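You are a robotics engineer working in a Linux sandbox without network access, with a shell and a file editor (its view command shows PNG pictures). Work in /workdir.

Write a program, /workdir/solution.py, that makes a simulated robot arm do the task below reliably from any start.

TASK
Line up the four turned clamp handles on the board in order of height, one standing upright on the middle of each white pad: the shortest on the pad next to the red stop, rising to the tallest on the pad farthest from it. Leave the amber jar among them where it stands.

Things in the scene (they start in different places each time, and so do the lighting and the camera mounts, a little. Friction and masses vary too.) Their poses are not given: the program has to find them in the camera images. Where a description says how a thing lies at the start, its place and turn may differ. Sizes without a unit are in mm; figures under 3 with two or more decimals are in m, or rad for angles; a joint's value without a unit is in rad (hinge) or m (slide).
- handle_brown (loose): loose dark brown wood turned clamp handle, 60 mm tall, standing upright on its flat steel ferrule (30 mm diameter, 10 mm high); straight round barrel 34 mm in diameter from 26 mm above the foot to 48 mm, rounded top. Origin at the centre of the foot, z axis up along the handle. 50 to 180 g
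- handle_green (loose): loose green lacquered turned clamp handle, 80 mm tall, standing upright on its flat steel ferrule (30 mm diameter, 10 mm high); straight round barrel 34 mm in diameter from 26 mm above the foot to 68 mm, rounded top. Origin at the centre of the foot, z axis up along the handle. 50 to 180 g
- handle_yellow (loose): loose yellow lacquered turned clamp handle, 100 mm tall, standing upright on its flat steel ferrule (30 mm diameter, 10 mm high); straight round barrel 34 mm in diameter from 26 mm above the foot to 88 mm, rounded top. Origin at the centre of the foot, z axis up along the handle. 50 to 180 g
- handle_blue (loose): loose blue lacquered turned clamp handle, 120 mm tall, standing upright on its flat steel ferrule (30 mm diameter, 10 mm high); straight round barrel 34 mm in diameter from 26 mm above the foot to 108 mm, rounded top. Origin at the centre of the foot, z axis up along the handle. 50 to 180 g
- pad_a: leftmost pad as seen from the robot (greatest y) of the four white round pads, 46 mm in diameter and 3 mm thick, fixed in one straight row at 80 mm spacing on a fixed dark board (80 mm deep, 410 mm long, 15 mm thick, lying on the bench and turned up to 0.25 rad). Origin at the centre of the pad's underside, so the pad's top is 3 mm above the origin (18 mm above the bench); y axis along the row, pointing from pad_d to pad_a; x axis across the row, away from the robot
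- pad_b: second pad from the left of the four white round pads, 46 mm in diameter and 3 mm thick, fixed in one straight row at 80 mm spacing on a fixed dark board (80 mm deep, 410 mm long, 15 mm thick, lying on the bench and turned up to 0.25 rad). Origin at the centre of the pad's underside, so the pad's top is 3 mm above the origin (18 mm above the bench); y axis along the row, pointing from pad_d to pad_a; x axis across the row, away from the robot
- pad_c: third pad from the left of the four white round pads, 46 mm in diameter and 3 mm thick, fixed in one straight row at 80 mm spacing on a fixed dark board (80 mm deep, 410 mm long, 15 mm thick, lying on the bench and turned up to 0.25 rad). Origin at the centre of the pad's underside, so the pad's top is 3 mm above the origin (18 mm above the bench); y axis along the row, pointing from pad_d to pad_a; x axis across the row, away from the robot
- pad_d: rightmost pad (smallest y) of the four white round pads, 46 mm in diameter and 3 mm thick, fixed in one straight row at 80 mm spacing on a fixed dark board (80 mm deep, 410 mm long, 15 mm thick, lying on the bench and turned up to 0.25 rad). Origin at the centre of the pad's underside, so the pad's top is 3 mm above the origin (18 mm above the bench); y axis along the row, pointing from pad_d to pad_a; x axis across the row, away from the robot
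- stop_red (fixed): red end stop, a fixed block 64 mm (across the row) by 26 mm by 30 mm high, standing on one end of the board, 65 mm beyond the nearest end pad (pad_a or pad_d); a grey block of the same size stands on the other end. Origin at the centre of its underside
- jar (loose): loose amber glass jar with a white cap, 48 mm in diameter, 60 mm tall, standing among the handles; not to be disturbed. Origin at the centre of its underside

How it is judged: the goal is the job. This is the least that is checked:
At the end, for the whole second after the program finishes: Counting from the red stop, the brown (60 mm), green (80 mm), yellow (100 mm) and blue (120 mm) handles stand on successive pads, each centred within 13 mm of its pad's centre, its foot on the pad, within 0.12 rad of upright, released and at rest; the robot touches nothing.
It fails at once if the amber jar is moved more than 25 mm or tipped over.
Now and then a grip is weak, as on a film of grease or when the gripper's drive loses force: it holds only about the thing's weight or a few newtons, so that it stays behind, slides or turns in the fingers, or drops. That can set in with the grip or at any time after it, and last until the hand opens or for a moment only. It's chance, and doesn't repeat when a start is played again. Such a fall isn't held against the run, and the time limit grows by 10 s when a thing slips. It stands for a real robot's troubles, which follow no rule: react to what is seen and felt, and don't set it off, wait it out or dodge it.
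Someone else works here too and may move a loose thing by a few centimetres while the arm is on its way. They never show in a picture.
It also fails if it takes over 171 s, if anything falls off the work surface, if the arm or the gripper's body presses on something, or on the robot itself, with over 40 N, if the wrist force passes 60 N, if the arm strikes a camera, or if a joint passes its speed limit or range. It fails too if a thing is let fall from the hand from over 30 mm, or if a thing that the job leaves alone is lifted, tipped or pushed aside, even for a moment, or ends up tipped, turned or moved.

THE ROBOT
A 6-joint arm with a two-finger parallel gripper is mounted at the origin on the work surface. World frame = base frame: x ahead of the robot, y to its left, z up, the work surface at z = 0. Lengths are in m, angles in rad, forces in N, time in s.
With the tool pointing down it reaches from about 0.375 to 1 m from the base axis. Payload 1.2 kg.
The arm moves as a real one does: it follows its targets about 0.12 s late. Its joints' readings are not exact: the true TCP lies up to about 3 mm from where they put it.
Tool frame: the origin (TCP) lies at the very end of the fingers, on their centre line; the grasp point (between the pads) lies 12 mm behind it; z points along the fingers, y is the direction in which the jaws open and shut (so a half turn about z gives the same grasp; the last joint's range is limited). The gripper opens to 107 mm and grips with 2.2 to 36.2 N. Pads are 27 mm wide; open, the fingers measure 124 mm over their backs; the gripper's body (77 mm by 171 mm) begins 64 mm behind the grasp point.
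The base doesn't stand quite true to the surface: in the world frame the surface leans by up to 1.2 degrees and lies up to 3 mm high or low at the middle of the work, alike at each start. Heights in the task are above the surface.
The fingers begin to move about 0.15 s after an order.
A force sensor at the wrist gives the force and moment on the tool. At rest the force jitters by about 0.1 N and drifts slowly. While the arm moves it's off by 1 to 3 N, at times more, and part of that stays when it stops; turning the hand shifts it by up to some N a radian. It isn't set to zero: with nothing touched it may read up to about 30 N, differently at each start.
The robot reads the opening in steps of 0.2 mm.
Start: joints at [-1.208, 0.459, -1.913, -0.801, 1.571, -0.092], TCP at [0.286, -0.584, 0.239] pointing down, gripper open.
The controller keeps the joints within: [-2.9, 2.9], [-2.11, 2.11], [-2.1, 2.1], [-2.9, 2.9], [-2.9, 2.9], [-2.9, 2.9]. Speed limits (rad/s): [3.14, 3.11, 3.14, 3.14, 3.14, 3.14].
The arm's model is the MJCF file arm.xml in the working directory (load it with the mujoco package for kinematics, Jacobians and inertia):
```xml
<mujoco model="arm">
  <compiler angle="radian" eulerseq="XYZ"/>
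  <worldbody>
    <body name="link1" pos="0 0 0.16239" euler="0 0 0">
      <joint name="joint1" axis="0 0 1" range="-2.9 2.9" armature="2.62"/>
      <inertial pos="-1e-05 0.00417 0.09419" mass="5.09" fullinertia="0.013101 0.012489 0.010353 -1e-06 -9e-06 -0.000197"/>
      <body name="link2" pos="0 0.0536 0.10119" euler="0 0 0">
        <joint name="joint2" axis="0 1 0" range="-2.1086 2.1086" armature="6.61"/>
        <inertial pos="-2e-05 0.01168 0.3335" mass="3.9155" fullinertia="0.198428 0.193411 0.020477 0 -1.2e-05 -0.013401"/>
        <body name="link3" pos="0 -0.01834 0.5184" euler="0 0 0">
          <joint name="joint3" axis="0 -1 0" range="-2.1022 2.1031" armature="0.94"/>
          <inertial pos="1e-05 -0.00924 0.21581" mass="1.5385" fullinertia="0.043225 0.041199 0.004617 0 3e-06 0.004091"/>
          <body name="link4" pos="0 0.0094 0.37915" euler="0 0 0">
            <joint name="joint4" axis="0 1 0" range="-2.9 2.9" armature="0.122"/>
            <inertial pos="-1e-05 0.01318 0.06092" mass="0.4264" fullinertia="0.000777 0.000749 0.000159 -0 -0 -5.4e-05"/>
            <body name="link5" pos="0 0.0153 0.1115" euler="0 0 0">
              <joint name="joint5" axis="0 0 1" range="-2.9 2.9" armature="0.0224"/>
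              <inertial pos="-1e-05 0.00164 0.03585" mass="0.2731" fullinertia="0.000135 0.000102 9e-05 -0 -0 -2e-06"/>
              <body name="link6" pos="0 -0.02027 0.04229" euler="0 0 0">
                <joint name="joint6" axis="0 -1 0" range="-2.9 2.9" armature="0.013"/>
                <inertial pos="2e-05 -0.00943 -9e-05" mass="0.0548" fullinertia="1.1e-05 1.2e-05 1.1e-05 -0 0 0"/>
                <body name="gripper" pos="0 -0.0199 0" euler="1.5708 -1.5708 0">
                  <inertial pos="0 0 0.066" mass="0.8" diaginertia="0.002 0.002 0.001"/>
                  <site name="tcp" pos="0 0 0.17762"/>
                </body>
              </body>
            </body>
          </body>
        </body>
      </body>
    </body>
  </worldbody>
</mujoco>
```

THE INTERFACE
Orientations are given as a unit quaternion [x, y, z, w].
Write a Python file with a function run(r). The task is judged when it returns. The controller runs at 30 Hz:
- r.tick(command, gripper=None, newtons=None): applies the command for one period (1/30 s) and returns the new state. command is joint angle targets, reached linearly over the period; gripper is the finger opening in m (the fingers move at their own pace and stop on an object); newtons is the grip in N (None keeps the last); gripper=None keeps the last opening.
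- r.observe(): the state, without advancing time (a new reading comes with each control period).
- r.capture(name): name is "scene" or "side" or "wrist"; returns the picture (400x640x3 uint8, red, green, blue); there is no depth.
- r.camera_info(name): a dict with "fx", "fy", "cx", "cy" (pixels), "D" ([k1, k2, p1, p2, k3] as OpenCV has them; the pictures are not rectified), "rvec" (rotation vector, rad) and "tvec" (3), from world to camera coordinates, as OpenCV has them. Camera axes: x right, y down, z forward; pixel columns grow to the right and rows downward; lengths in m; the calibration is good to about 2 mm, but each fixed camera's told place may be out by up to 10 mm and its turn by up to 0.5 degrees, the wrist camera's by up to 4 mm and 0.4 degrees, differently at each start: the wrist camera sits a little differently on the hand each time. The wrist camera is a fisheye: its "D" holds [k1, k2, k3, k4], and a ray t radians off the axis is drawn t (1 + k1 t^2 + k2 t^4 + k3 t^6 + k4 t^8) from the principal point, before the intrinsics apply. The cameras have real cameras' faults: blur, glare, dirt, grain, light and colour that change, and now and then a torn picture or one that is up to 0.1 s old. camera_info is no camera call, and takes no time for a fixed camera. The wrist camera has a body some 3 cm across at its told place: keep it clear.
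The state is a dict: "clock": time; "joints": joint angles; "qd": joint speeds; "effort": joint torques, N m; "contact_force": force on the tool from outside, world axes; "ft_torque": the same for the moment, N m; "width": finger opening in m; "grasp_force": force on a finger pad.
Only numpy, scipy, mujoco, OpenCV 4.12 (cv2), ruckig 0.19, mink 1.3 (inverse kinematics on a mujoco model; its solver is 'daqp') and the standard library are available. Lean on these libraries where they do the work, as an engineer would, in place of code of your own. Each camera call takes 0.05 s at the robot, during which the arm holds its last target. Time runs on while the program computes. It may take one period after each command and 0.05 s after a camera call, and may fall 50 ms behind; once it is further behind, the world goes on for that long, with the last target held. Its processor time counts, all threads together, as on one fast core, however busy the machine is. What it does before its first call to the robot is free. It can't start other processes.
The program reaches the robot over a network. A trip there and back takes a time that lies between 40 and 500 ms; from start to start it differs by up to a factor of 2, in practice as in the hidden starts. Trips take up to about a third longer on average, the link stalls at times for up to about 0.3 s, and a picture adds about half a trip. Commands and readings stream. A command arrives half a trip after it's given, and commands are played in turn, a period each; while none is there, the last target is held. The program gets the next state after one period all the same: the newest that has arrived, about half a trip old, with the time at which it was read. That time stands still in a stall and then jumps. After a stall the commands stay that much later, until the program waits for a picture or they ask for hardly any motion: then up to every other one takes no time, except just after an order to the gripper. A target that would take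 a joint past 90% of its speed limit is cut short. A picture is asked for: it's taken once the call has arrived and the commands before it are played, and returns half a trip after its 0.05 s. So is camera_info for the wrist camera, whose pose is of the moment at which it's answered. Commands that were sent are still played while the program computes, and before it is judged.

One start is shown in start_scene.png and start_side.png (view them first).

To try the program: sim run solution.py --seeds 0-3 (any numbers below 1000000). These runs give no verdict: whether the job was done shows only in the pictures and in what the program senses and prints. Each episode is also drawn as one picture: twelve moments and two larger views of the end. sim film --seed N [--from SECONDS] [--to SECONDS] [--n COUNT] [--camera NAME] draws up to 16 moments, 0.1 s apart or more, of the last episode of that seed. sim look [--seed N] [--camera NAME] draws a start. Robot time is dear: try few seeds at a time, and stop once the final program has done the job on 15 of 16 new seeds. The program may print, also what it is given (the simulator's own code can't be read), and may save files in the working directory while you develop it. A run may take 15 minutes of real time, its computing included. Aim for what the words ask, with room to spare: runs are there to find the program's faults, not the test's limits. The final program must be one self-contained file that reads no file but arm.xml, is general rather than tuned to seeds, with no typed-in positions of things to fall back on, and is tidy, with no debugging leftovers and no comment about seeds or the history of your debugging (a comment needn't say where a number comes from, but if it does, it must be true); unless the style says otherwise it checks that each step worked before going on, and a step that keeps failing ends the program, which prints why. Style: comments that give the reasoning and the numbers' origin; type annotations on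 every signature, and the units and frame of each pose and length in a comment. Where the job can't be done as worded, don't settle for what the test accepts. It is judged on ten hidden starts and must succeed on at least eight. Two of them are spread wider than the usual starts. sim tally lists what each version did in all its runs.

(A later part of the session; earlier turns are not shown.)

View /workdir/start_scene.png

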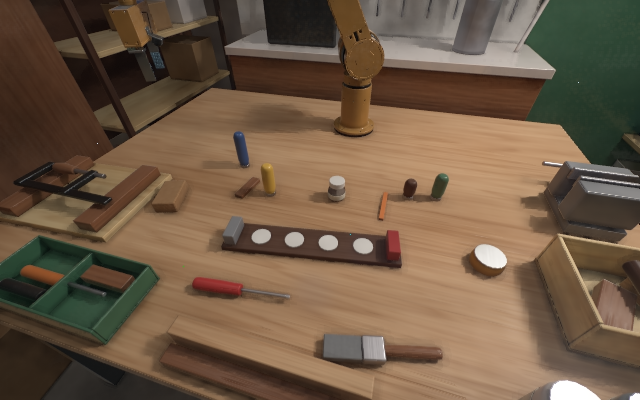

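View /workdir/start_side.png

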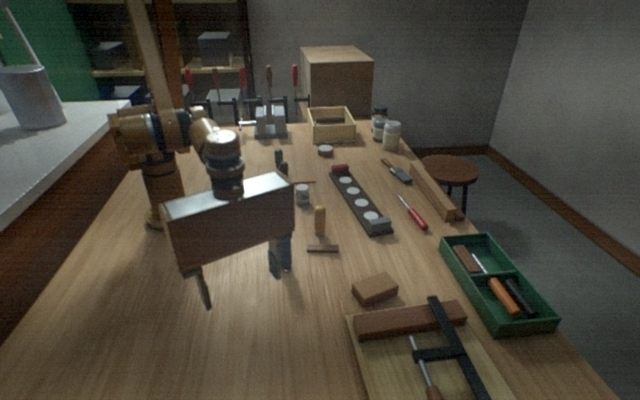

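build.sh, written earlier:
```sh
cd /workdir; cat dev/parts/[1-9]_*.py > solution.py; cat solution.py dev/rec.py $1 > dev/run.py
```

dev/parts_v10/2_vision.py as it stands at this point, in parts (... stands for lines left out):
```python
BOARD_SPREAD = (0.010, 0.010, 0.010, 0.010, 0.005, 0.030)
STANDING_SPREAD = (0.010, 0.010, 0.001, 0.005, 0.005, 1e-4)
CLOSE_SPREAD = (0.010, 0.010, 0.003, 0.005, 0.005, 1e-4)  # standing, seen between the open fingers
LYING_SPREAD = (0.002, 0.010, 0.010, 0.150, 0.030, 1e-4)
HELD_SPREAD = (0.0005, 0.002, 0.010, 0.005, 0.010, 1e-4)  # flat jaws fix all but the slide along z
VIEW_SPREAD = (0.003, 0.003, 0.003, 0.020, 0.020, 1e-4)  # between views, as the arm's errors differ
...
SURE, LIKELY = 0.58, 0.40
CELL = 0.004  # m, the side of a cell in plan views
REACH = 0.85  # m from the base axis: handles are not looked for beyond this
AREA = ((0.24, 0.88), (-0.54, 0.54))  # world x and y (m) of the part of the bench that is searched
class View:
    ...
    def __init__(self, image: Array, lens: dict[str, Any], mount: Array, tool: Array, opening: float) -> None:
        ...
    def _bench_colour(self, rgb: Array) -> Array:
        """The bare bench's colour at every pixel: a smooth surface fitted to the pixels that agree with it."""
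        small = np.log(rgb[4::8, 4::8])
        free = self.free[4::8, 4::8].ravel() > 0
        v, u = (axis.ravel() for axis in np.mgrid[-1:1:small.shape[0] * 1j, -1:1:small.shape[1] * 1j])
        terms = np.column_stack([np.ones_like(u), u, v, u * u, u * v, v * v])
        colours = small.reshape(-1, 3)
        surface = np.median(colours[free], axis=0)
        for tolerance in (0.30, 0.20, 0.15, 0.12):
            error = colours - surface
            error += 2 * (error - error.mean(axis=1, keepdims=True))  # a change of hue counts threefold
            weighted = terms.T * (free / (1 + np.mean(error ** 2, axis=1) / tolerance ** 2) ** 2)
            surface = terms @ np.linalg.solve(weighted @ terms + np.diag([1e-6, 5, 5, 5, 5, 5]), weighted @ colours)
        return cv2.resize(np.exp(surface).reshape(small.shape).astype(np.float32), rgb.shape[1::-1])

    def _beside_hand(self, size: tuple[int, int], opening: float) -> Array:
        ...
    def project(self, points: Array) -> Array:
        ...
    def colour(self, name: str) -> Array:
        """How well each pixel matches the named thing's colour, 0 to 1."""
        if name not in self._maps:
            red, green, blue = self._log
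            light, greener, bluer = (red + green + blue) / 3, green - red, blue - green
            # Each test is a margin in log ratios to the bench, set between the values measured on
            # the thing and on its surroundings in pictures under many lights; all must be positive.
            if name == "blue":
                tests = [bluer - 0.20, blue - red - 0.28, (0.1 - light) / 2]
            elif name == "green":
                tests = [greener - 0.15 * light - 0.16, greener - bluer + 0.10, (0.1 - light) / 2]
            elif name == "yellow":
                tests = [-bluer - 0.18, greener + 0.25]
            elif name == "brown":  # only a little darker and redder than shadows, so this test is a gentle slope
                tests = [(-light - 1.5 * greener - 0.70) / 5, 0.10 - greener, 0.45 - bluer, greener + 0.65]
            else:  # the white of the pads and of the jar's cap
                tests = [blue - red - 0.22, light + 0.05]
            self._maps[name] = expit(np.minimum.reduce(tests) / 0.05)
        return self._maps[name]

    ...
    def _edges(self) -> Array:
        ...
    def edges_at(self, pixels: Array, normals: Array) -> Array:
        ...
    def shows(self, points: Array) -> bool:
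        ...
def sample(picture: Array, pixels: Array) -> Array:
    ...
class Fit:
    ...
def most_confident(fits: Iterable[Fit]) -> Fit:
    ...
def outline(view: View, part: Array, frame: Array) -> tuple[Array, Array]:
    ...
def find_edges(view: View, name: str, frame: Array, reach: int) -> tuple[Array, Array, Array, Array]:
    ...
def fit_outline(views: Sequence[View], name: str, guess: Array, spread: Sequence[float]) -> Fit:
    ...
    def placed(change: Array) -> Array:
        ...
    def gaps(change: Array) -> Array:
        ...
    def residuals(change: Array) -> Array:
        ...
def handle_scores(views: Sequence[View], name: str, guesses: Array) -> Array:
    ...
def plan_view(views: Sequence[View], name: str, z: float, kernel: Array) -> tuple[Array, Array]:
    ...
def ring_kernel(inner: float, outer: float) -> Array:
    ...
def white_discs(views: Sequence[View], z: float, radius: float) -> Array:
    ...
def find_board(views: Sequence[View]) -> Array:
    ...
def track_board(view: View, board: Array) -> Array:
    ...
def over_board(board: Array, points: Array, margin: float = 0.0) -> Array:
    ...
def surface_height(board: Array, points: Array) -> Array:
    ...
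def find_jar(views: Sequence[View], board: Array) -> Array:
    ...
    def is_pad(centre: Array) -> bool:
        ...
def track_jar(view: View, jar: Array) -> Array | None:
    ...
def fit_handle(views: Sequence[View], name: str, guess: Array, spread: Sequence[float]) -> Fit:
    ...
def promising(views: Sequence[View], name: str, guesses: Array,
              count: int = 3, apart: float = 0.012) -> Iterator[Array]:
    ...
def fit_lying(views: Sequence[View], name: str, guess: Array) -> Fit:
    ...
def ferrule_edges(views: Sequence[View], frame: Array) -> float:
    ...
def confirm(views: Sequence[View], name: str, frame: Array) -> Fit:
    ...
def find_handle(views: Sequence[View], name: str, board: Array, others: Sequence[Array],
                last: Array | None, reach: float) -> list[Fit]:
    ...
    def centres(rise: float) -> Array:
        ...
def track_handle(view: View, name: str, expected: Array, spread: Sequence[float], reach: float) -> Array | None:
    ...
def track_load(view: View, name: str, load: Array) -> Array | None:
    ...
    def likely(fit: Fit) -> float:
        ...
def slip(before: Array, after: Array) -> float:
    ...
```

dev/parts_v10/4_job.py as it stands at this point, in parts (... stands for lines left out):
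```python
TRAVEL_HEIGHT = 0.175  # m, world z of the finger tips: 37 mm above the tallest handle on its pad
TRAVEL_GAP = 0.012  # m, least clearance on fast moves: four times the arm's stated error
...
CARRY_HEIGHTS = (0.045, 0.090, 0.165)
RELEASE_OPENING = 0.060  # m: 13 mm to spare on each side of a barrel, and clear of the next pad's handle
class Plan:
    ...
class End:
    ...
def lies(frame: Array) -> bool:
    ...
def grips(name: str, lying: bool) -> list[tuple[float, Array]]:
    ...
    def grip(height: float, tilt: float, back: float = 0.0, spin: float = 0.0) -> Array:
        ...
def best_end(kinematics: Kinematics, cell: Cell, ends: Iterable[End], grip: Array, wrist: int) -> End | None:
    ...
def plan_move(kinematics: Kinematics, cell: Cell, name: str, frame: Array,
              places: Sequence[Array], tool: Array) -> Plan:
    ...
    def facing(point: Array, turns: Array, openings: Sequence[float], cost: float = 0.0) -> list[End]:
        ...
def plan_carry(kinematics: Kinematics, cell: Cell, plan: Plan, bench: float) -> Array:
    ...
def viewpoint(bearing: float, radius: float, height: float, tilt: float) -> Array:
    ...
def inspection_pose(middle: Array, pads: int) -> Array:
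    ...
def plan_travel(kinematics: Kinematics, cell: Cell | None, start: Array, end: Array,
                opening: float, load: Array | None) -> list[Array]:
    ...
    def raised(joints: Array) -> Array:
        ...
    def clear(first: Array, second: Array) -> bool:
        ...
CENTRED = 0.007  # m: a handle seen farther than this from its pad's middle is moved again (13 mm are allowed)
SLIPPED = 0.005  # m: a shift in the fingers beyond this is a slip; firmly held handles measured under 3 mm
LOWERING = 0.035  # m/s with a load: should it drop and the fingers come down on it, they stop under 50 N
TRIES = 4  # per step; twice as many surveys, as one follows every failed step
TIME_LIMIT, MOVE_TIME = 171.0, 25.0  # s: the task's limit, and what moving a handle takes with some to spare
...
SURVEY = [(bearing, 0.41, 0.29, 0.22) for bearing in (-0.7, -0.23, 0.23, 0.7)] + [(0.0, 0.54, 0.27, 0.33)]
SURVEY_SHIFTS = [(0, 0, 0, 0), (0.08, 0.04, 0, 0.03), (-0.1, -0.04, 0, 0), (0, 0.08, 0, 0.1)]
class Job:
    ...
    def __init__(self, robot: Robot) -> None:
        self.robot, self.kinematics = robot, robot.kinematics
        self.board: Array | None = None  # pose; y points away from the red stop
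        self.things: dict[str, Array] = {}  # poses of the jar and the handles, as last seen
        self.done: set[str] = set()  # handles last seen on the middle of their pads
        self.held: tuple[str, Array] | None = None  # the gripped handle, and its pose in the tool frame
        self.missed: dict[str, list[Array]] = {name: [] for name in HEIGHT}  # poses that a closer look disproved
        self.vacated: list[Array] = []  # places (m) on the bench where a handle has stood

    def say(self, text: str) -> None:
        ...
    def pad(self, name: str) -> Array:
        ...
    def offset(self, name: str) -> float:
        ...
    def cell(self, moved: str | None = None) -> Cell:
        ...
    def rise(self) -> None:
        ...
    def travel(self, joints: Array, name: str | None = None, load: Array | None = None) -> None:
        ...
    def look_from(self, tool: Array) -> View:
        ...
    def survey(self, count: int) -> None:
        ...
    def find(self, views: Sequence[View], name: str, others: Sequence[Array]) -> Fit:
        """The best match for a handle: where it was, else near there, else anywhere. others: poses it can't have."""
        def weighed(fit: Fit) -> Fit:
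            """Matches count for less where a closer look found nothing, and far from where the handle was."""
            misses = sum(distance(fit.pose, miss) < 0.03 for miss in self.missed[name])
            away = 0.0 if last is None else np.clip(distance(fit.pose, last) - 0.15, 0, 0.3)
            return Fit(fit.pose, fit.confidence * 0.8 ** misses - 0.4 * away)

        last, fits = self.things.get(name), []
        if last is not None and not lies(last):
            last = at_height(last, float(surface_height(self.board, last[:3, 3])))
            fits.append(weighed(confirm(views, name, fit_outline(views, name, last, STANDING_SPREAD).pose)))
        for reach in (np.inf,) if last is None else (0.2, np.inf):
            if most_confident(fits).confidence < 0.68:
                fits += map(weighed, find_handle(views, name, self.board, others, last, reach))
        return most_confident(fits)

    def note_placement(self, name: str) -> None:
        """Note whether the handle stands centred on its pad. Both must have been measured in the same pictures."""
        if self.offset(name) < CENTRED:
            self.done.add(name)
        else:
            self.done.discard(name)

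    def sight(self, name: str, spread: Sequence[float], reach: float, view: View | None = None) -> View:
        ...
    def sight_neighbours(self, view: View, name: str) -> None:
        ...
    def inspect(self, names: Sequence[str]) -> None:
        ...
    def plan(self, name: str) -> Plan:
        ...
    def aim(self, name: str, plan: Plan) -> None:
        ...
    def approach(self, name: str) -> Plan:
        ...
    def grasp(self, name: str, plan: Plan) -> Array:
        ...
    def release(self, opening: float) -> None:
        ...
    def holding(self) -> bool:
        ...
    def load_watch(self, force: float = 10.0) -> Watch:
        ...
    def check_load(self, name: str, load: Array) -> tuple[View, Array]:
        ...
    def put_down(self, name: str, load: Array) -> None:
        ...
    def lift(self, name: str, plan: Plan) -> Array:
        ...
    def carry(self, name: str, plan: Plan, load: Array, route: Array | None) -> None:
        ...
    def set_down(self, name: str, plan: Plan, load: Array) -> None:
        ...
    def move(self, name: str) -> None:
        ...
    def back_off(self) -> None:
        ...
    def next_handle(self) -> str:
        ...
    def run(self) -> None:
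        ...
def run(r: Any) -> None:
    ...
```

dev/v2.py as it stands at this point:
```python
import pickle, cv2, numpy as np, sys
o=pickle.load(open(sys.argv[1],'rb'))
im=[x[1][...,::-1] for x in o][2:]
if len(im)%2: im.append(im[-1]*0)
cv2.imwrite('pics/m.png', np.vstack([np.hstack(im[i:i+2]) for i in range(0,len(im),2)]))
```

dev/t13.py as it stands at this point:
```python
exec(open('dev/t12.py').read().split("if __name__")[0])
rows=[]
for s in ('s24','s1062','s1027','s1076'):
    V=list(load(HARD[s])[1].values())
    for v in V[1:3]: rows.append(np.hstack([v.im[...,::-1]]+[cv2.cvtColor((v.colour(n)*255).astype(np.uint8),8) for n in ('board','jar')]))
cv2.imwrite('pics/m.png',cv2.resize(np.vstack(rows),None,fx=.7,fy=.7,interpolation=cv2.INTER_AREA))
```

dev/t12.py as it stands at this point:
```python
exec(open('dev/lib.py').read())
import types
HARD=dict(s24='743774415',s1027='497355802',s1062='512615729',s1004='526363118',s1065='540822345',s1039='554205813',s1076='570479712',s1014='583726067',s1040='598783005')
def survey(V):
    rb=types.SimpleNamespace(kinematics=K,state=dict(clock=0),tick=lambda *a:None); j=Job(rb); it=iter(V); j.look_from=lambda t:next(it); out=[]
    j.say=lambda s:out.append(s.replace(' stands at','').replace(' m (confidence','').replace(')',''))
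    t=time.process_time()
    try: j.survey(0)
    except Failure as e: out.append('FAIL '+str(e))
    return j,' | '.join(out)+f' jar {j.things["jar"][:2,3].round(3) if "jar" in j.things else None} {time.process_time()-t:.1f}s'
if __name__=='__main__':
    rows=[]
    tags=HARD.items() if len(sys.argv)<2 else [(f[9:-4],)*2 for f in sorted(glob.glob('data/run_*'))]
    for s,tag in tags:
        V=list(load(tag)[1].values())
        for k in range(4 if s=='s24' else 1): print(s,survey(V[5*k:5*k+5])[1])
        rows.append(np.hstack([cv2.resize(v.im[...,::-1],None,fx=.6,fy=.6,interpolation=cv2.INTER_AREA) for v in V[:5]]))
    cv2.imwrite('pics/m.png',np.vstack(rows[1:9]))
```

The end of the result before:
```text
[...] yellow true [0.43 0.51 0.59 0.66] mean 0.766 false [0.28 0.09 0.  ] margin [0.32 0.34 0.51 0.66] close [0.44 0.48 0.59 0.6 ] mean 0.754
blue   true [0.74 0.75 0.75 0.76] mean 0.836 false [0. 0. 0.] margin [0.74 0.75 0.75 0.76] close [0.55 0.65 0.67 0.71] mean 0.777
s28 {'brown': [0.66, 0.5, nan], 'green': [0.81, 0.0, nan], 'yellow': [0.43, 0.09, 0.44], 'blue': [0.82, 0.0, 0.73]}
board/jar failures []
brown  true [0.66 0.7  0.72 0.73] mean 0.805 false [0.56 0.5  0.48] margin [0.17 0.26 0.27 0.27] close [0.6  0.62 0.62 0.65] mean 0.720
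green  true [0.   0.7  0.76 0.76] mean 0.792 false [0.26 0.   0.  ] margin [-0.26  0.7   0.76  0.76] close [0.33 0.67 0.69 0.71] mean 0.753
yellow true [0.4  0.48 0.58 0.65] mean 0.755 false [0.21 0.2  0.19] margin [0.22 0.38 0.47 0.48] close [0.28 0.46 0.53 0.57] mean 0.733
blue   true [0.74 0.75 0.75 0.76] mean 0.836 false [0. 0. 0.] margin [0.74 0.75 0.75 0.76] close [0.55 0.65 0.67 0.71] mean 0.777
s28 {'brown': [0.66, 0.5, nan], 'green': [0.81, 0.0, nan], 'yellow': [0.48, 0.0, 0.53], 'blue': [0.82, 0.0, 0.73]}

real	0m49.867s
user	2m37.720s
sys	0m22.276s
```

```bash
cd /workdir && export OMP_NUM_THREADS=1; b() { echo "== $*"; python dev/bench.py "$@" | grep -vE "^(blue|board.*\[\])"; }
b "-bluer - 0.18, greener + 0.25" "-bluer + 0.6 * greener - 0.12, -bluer - 0.1"
b "for channel in self._log:" "for channel in [3 * c - 2 * sum(self._log) / 3 for c in self._log]:"
b "> 0.02)[visible]" "> 0.008)[visible]"
b "0.06 ** 2)" "0.045 ** 2)"
b "0.2 * middle, 0) / 0.8" "0.1 * middle, 0) / 0.9"
```

```text
== -bluer - 0.18, greener + 0.25 -bluer + 0.6 * greener - 0.12, -bluer - 0.1
brown  true [0.66 0.7  0.72 0.73] mean 0.805 false [0.56 0.5  0.48] margin [0.17 0.26 0.27 0.27] close [0.6  0.62 0.62 0.65] mean 0.720
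green  true [0.   0.7  0.76 0.76] mean 0.792 false [0.26 0.   0.  ] margin [-0.26  0.7   0.76  0.76] close [0.33 0.67 0.69 0.71] mean 0.753
yellow true [0.48 0.71 0.71 0.73] mean 0.791 false [0.22 0.   0.  ] margin [0.48 0.51 0.71 0.71] close [0.51 0.63 0.64 0.69] mean 0.785
s28 {'brown': [0.66, 0.5, nan], 'green': [0.81, 0.0, nan], 'yellow': [0.48, 0.0, 0.51], 'blue': [0.82, 0.0, 0.73]}
== for channel in self._log: for channel in [3 * c - 2 * sum(self._log) / 3 for c in self._log]:
brown  true [0.66 0.7  0.72 0.73] mean 0.808 false [0.63 0.5  0.49] margin [0.17 0.2  0.25 0.27] close [0.55 0.62 0.66 0.66] mean 0.721
green  true [0.   0.72 0.76 0.76] mean 0.802 false [0.27 0.   0.  ] margin [-0.27  0.72  0.76  0.76] close [0.33 0.7  0.71 0.73] mean 0.767
yellow true [0.44 0.53 0.64 0.67] mean 0.805 false [0.09 0.   0.  ] margin [0.35 0.53 0.64 0.67] close [0.45 0.5  0.61 0.66] mean 0.782
s28 {'brown': [0.66, 0.5, nan], 'green': [0.82, 0.0, nan], 'yellow': [0.44, 0.09, 0.45], 'blue': [0.83, 0.0, 0.74]}
== > 0.02)[visible] > 0.008)[visible]
brown  true [0.67 0.7  0.72 0.73] mean 0.806 false [0.57 0.53 0.53] margin [0.14 0.22 0.23 0.24] close [0.55 0.62 0.65 0.65] mean 0.720
green  true [0.   0.72 0.76 0.76] mean 0.794 false [0.28 0.   0.  ] margin [-0.28  0.72  0.76  0.76] close [0.45 0.67 0.69 0.71] mean 0.759
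yellow true [0.49 0.52 0.6  0.71] mean 0.773 false [0.28 0.15 0.  ] margin [0.32 0.34 0.52 0.71] close [0.49 0.49 0.59 0.6 ] mean 0.756
s28 {'brown': [0.67, 0.53, nan], 'green': [0.81, 0.0, nan], 'yellow': [0.49, 0.15, 0.49], 'blue': [0.82, 0.0, 0.7]}
== 0.06 ** 2) 0.045 ** 2)
brown  true [0.67 0.71 0.72 0.73] mean 0.811 false [0.63 0.51 0.51] margin [0.16 0.21 0.24 0.24] close [0.6  0.63 0.66 0.67] mean 0.729
green  true [0.   0.72 0.77 0.77] mean 0.805 false [0.27 0.21 0.  ] margin [-0.27  0.56  0.72  0.77] close [0.33 0.69 0.71 0.72] mean 0.768
yellow true [0.44 0.52 0.61 0.68] mean 0.790 false [0.28 0.21 0.  ] margin [0.23 0.33 0.52 0.68] close [0.45 0.49 0.61 0.62] mean 0.772
s28 {'brown': [0.67, 0.51, nan], 'green': [0.82, 0.0, nan], 'yellow': [0.44, 0.21, 0.45], 'blue': [0.83, 0.0, 0.71]}
== 0.2 * middle, 0) / 0.8 0.1 * middle, 0) / 0.9
brown  true [0.6  0.68 0.69 0.7 ] mean 0.802 false [0.65 0.53 0.52] margin [0.03 0.19 0.2  0.2 ] close [0.59 0.66 0.67 0.68] mean 0.733
green  true [0.   0.73 0.77 0.78] mean 0.805 false [0.28 0.   0.  ] margin [-0.28  0.73  0.77  0.78] close [0.36 0.69 0.71 0.72] mean 0.765
yellow true [0.   0.46 0.59 0.68] mean 0.756 false [0.38 0.24 0.16] margin [-0.24  0.3   0.37  0.44] close [0.   0.44 0.49 0.56] mean 0.718
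s28 {'brown': [0.7, 0.51, nan], 'green': [0.81, 0.0, nan], 'yellow': [0.46, 0.09, 0.49], 'blue': [0.83, 0.0, 0.71]}
```

```bash
cd /workdir && python - <<'E'
def rep(a,b):
    global s
    assert s.count(a)==1,a; s=s.replace(a,b)
p='dev/parts/2_vision.py'; s=open(p).read()
rep("""            elif name == "yellow":
                tests = [-bluer - 0.18, greener + 0.25]""","""            elif name == "yellow":  # less blue than the bench, but not orange as are offcuts and warm shadows
                tests = [0.6 * greener - bluer - 0.12, -bluer - 0.10]""")
rep("> 0.02)[visible]","> 0.01)[visible]")
rep("""        for channel in self._log:
""","""        light = np.mean(self._log, axis=0)
        for channel in 2 * np.array(self._log) - light:  # hue counts twofold: wood grain changes it little
""")
open(p,'w').write(s)
E
sh dev/build.sh; export OMP_NUM_THREADS=1; b() { echo "== $*"; python dev/bench.py "$@" | grep -vE "^(blue|board.*\[\])"; }
b
b "0.6 * greener - bluer - 0.12, -bluer - 0.10" "0.6 * greener - bluer - 0.08, -bluer - 0.06"
b "0.6 * greener - bluer - 0.12, -bluer - 0.10" "1.0 * greener - bluer - 0.08, -bluer - 0.06"
b "0.6 * greener - bluer - 0.12, -bluer - 0.10" "0.6 * greener - bluer - 0.1*light - 0.12, -bluer - 0.06"
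b "        return cv2.resize(np.exp(surface)" "        w = (free / (1 + np.mean(error ** 2, axis=1) / 0.25 ** 2) ** 2).reshape(small.shape[:2])[..., None]
        bl = lambda x: cv2.GaussianBlur(x, (0, 0), 6)
        surface = surface.reshape(small.shape); surface = surface + bl(w * (small - surface)) / (bl(w)[..., None] + 0.1)
        return cv2.resize(np.exp(surface)"
```

```text
== 
brown  true [0.67 0.7  0.72 0.73] mean 0.808 false [0.63 0.52 0.51] margin [0.15 0.21 0.23 0.24] close [0.55 0.62 0.65 0.65] mean 0.720
green  true [0.   0.72 0.76 0.76] mean 0.798 false [0.28 0.   0.  ] margin [-0.28  0.72  0.76  0.76] close [0.43 0.69 0.7  0.72] mean 0.767
yellow true [0.54 0.75 0.75 0.75] mean 0.822 false [0. 0. 0.] margin [0.54 0.75 0.75 0.75] close [0.55 0.67 0.68 0.72] mean 0.805
s28 {'brown': [0.67, 0.52, nan], 'green': [0.81, 0.0, nan], 'yellow': [0.54, 0.0, 0.55], 'blue': [0.83, 0.0, 0.7]}
== 0.6 * greener - bluer - 0.12, -bluer - 0.10 0.6 * greener - bluer - 0.08, -bluer - 0.06
brown  true [0.67 0.7  0.72 0.73] mean 0.808 false [0.63 0.52 0.51] margin [0.15 0.21 0.23 0.24] close [0.55 0.62 0.65 0.65] mean 0.720
green  true [0.   0.72 0.76 0.76] mean 0.798 false [0.28 0.   0.  ] margin [-0.28  0.72  0.76  0.76] close [0.43 0.69 0.7  0.72] mean 0.767
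yellow true [0.57 0.72 0.73 0.75] mean 0.806 false [0. 0. 0.] margin [0.57 0.72 0.73 0.75] close [0.58 0.62 0.64 0.72] mean 0.789
s28 {'brown': [0.67, 0.52, nan], 'green': [0.81, 0.0, nan], 'yellow': [0.57, 0.0, 0.58], 'blue': [0.83, 0.0, 0.7]}
== 0.6 * greener - bluer - 0.12, -bluer - 0.10 1.0 * greener - bluer - 0.08, -bluer - 0.06
brown  true [0.67 0.7  0.72 0.73] mean 0.808 false [0.63 0.52 0.51] margin [0.15 0.21 0.23 0.24] close [0.55 0.62 0.65 0.65] mean 0.720
green  true [0.   0.72 0.76 0.76] mean 0.798 false [0.28 0.   0.  ] margin [-0.28  0.72  0.76  0.76] close [0.43 0.69 0.7  0.72] mean 0.767
yellow true [0.57 0.74 0.75 0.75] mean 0.809 false [0. 0. 0.] margin [0.57 0.74 0.75 0.75] close [0.58 0.65 0.7  0.74] mean 0.794
s28 {'brown': [0.67, 0.52, nan], 'green': [0.81, 0.0, nan], 'yellow': [0.57, 0.0, 0.58], 'blue': [0.83, 0.0, 0.7]}
== 0.6 * greener - bluer - 0.12, -bluer - 0.10 0.6 * greener - bluer - 0.1*light - 0.12, -bluer - 0.06
brown  true [0.67 0.7  0.72 0.73] mean 0.808 false [0.63 0.52 0.51] margin [0.15 0.21 0.23 0.24] close [0.55 0.62 0.65 0.65] mean 0.720
green  true [0.   0.72 0.76 0.76] mean 0.798 false [0.28 0.   0.  ] margin [-0.28  0.72  0.76  0.76] close [0.43 0.69 0.7  0.72] mean 0.767
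yellow true [0.56 0.72 0.74 0.77] mean 0.811 false [0. 0. 0.] margin [0.56 0.72 0.74 0.77] close [0.57 0.65 0.66 0.72] mean 0.794
s28 {'brown': [0.67, 0.52, nan], 'green': [0.81, 0.0, nan], 'yellow': [0.56, 0.0, 0.57], 'blue': [0.83, 0.0, 0.7]}
==         return cv2.resize(np.exp(surface)         w = (free / (1 + np.mean(error ** 2, axis=1) / 0.25 ** 2) ** 2).reshape(small.shape[:2])[..., None]
        bl = lambda x: cv2.GaussianBlur(x, (0, 0), 6)
        surface = surface.reshape(small.shape); surface = surface + bl(w * (small - surface)) / (bl(w)[..., None] + 0.1)
        return cv2.resize(np.exp(surface)
brown  true [0.67 0.71 0.72 0.72] mean 0.807 false [0.63 0.52 0.52] margin [0.14 0.21 0.24 0.26] close [0.55 0.62 0.64 0.65] mean 0.718
green  true [0.   0.73 0.76 0.76] mean 0.799 false [0.29 0.   0.  ] margin [-0.29  0.73  0.76  0.76] close [0.43 0.69 0.7  0.72] mean 0.768
yellow true [0.56 0.75 0.75 0.75] mean 0.824 false [0. 0. 0.] margin [0.56 0.75 0.75 0.75] close [0.56 0.64 0.67 0.74] mean 0.803
s28 {'brown': [0.67, 0.52, nan], 'green': [0.82, 0.0, nan], 'yellow': [0.56, 0.0, 0.56], 'blue': [0.84, 0.0, 0.71]}
```

```bash
cd /workdir && python - <<'E'
def rep(a,b):
    global s
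    assert s.count(a)==1,a; s=s.replace(a,b)
p='dev/parts/2_vision.py'; s=open(p).read()
rep("0.6 * greener - bluer - 0.12, -bluer - 0.10","0.8 * greener - bluer - 0.10, -bluer - 0.07")
open(p,'w').write(s)
p='dev/parts/4_job.py'; s=open(p).read()
i=s.index("        def weighed(fit: Fit)"); j=s.index("    def note_placement")
s=s[:i]+'''        def weighed(fit: Fit) -> Fit:
            """A match counts for less far from where the handle was."""
            away = 0.0 if last is None else np.clip(distance(fit.pose, last) - 0.15, 0, 0.3)
            return Fit(fit.pose, fit.confidence - 0.4 * away)

        def rank(fit: Fit) -> float:
            """Where a closer look found nothing, other matches go first; but glare may have spoilt that look."""
            return fit.confidence * 0.8 ** sum(distance(fit.pose, miss) < 0.03 for miss in self.missed[name])

        last, fits = self.things.get(name), [Fit(np.eye(4), 0.0)]
        others = [fit.pose for other, fit in found.items() if other != name and fit.confidence > LIKELY]
        if last is not None and not lies(last):
            last = at_height(last, float(surface_height(self.board, last[:3, 3])))
            fits.append(weighed(confirm(views, name, fit_outline(views, name, last, STANDING_SPREAD).pose)))
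        for reach in (np.inf,) if last is None else (0.2, np.inf):
            if max(map(rank, fits)) < 0.68:
                fits += map(weighed, find_handle(views, name, self.board, others, last, reach))
        return max(fits, key=rank)

'''+s[j:]
rep("# poses that a closer look disproved","# where a closer look found nothing")
open(p,'w').write(s)
E
sh dev/build.sh; for s in 28 $(seq 1080 1199); do f=$(sim look --seed $s --camera wrist | sed 's/picture: //'); mv $f data/looks/w_$s.png; done; python - <<'E'
import cv2,numpy as np,glob
R=[]
for f in glob.glob('data/looks/w_*'):
    im=cv2.imread(f); b=cv2.GaussianBlur(im.astype(np.float32),(0,0),1); g=b.mean(2); k,m=np.percentile(g,(.5,50)); c=im[60:340,180:400]
    raw=im.astype(np.float32); e=np.hypot(cv2.Sobel(g,-1,1,0),cv2.Sobel(g,-1,0,1)); e3=cv2.GaussianBlur(g,(0,0),3); e3=np.hypot(cv2.Sobel(e3,-1,1,0),cv2.Sobel(e3,-1,0,1))
    ch=raw[60:340,180:400,0]-raw[60:340,180:400,1]; noise=np.median(np.abs(ch-cv2.GaussianBlur(ch,(0,0),4)))/m
    med=np.median(c,(0,1))
    R.append(dict(s=int(f[13:-4]),haze=k/m,blur=np.percentile(e3,99.5)/np.percentile(e,99.5),noise=noise,over=med.mean(),dark=-m,cool=np.log(med[0]/med[2]),warm=-np.log(med[0]/med[2]),im=im))
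rows=[]
for key in ('haze','blur','noise','over','dark','cool','warm'):
    R.sort(key=lambda r:-r[key]); print(key,[(r['s'],round(float(r[key]),3)) for r in R[:8]],'median',R[len(R)//2][key])
    rows.append(np.hstack([cv2.putText(cv2.resize(r['im'],(320,200),interpolation=cv2.INTER_AREA),f"{key} {r['s']}",(2,14),0,.5,(0,0,255),1) for r in R[:6]]))
cv2.imwrite('pics/m.png',np.vstack(rows))
E
```

View /workdir/pics/m.png

```text
haze [(28, 0.536), (1153, 0.502), (1092, 0.497), (1043, 0.492), (1189, 0.471), (1193, 0.447), (1139, 0.444), (1159, 0.443)] median 0.2732814435126396
blur [(1031, 0.468), (1019, 0.468), (1026, 0.465), (1045, 0.463), (1120, 0.462), (21, 0.458), (1156, 0.457), (1074, 0.457)] median 0.41714254
noise [(1089, 0.015), (1183, 0.014), (1016, 0.011), (1056, 0.011), (1159, 0.01), (1052, 0.01), (1186, 0.009), (1037, 0.009)] median 0.00404251655149333
over [(1093, 162.667), (24, 161.0), (23, 157.667), (1062, 157.667), (1132, 154.667), (1027, 154.333), (1189, 152.0), (1004, 151.333)] median 113.66666666666667
dark [(1078, -65.154), (1040, -66.046), (1154, -66.868), (1015, -67.52), (21, -67.891), (1144, -67.933), (1016, -68.035), (1160, -68.183)] median -108.001220703125
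cool [(1141, -0.11), (1093, -0.131), (24, -0.158), (1062, -0.174), (23, -0.207), (1187, -0.214), (1080, -0.225), (1132, -0.231)] median -0.3939042857070884
warm [(1136, 0.675), (17, 0.63), (1065, 0.605), (1145, 0.602), (1011, 0.582), (1084, 0.576), (1040, 0.571), (1196, 0.57)] median 0.3939042857070884
```

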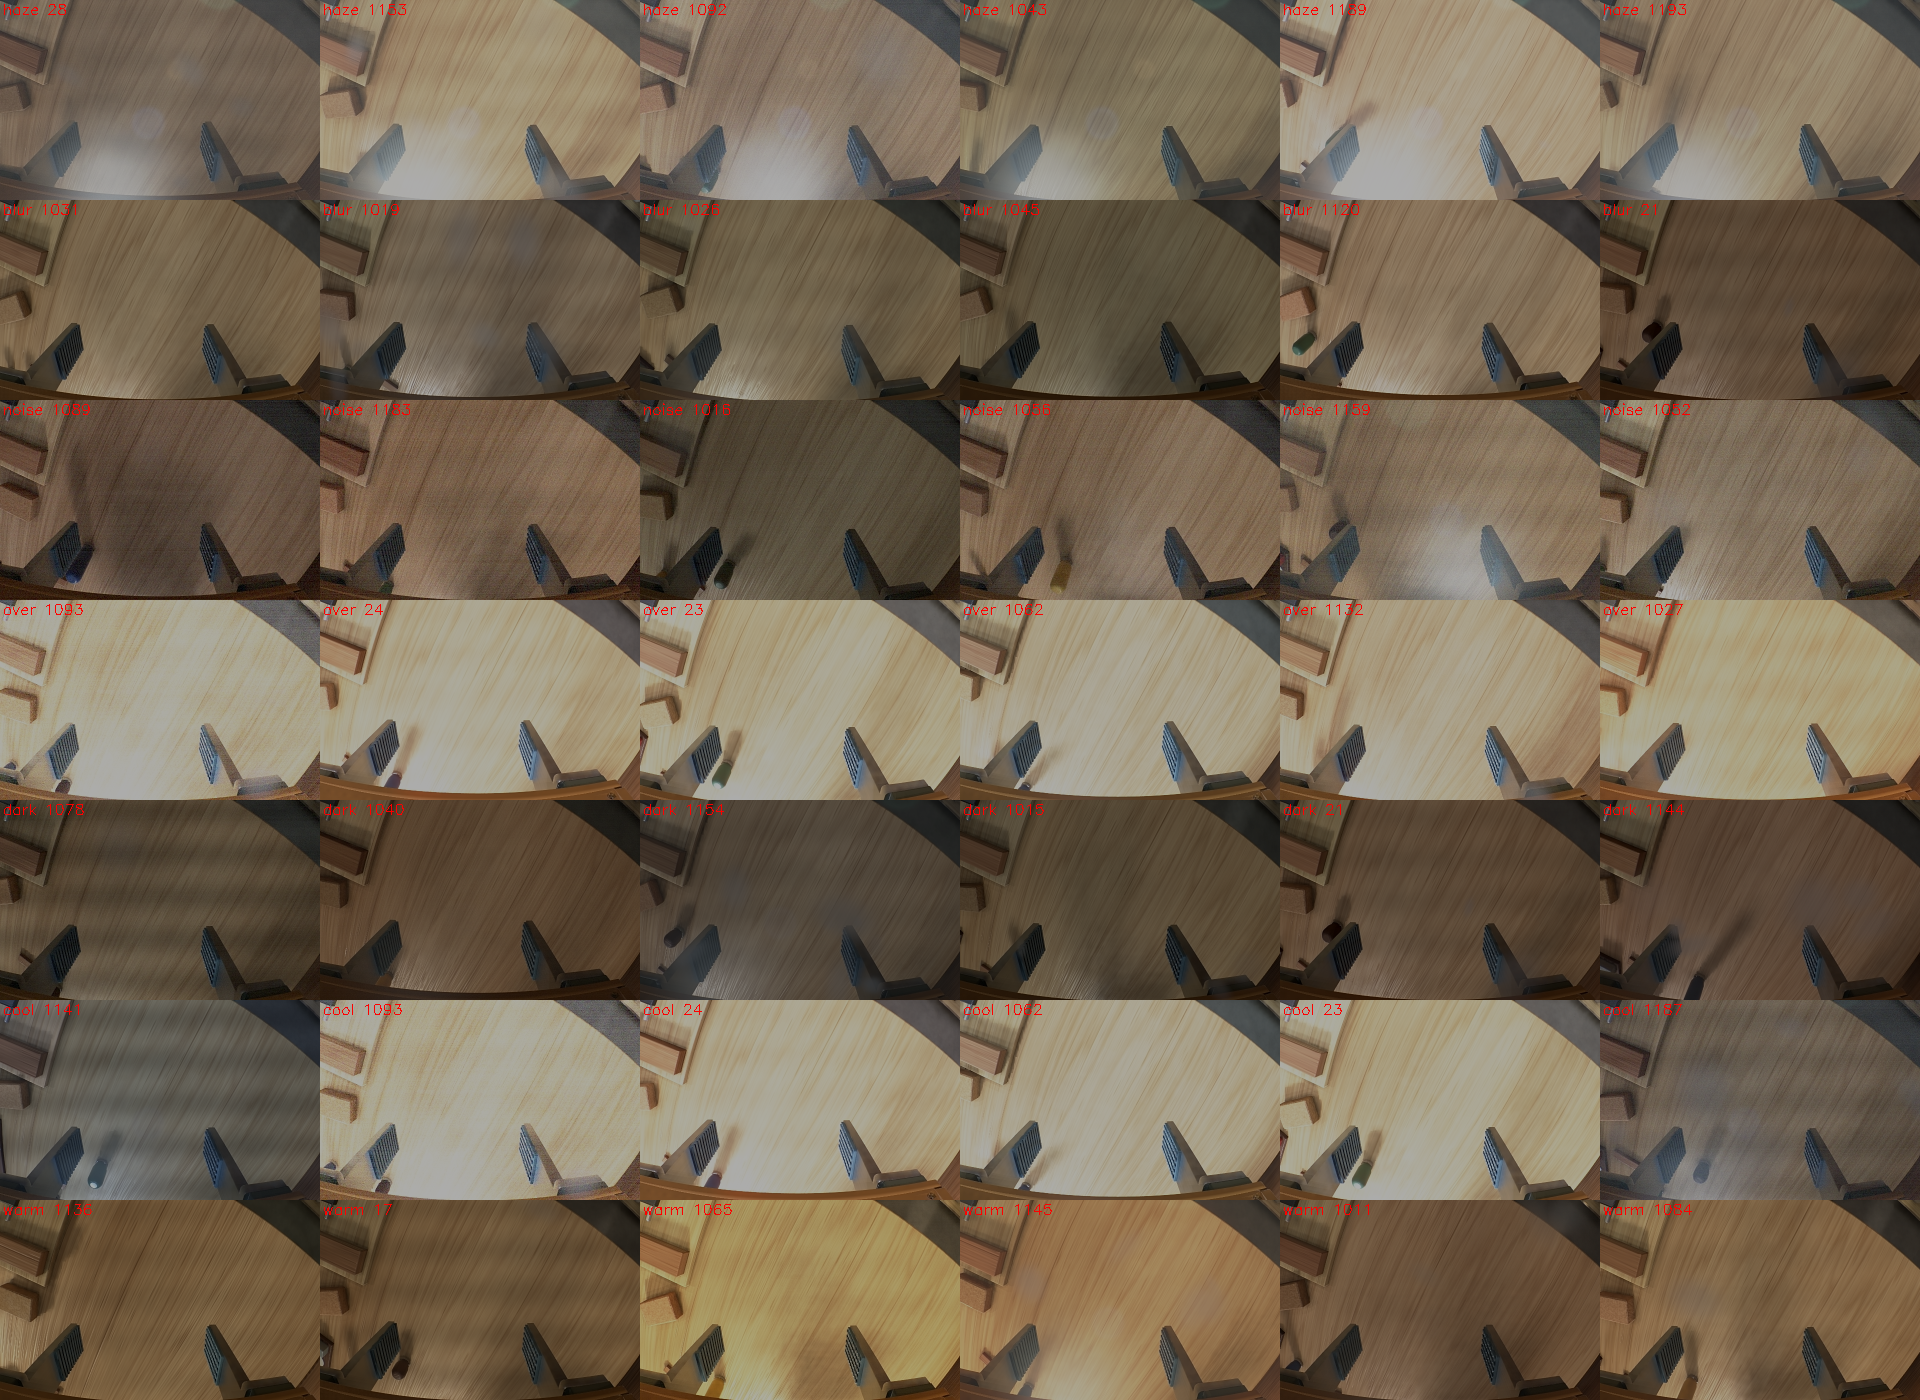

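```bash
cd /workdir && sh dev/build.sh dev/surv.py; for s in 1153 1189 1159 1093 1089 1141 1187 1154; do sim run dev/run.py --seeds $s 2>&1 | grep -E "tag" | awk -v s=$s '{printf "s%s=\"%s\",", s, $2}'; done > /tmp/tags.txt; cat /tmp/tags.txt; echo
cat > dev/t19.py <<'E'
exec(open('dev/t12.py').read().split("if __name__")[0])
H=eval('dict('+open('/tmp/tags.txt').read()+')'); rows=[]
for s,tag in H.items():
    V=list(load(tag)[1].values()); print(s,survey(V[:5])[1])
    rows.append(np.hstack([cv2.resize(v.im[...,::-1],None,fx=.6,fy=.6,interpolation=cv2.INTER_AREA) for v in V[:5]]))
cv2.imwrite('pics/m.png',np.vstack(rows))
E
python dev/t19.py
```

View /workdir/pics/m.png

```text
s1153="286326228",s1189="298074371",s1159="308839399",s1093="319813953",s1089="331385169",s1141="343135360",s1187="354528412",s1154="365993606",
s1153 blue [ 0.526 -0.045 -0.004] 0.89 | yellow [ 0.392  0.26  -0.003] 0.79 | green [ 0.555  0.009 -0.003] 0.87 | brown [ 0.453 -0.227 -0.004] 0.86 jar [0.421 0.026] 2.7s
s1189 blue [ 0.577 -0.026 -0.001] 0.82 | yellow [ 0.499  0.014 -0.001] 0.74 | green [ 0.404 -0.393 -0.001] 0.85 | brown [ 0.384  0.326 -0.001] 0.79 jar [ 0.46  -0.053] 2.6s
s1159 blue [ 0.545  0.228 -0.001] 0.81 | yellow [ 0.491 -0.092 -0.   ] 0.87 | green [0.433 0.191 0.   ] 0.86 | brown [ 0.41  -0.409 -0.   ] 0.84 jar [ 0.414 -0.045] 2.9s
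s1093 blue [ 0.531 -0.202 -0.002] 0.79 | yellow [ 0.565  0.209 -0.003] 0.65 | green [ 0.496  0.211 -0.002] 0.59 | brown [ 0.361 -0.246 -0.001] 0.79 jar [ 0.405 -0.016] 3.2s
s1089 blue [ 0.339 -0.374 -0.004] 0.81 | yellow [ 0.428  0.361 -0.003] 0.85 | green [ 0.418  0.127 -0.004] 0.80 | brown [ 0.554 -0.079 -0.005] 0.70 jar [0.506 0.037] 2.6s
s1141 blue [ 0.316  0.346 -0.004] 0.84 | yellow [ 0.456  0.147 -0.002] 0.84 | green [ 0.305 -0.352 -0.002] 0.88 | brown [ 0.395 -0.16  -0.003] 0.85 jar [0.467 0.023] 2.2s
s1187 blue [ 0.372  0.266 -0.006] 0.80 | yellow [ 0.453  0.044 -0.005] 0.83 | green [ 0.393 -0.198 -0.006] 0.79 | brown [ 0.304 -0.35  -0.005] 0.71 jar [ 0.465 -0.045] 2.8s
s1154 blue [ 0.493  0.371 -0.001] 0.86 | yellow [ 0.576 -0.053 -0.002] 0.84 | green [ 0.56   0.105 -0.   ] 0.88 | brown [ 0.468 -0.359 -0.002] 0.84 jar [ 0.504 -0.059] 2.1s
```

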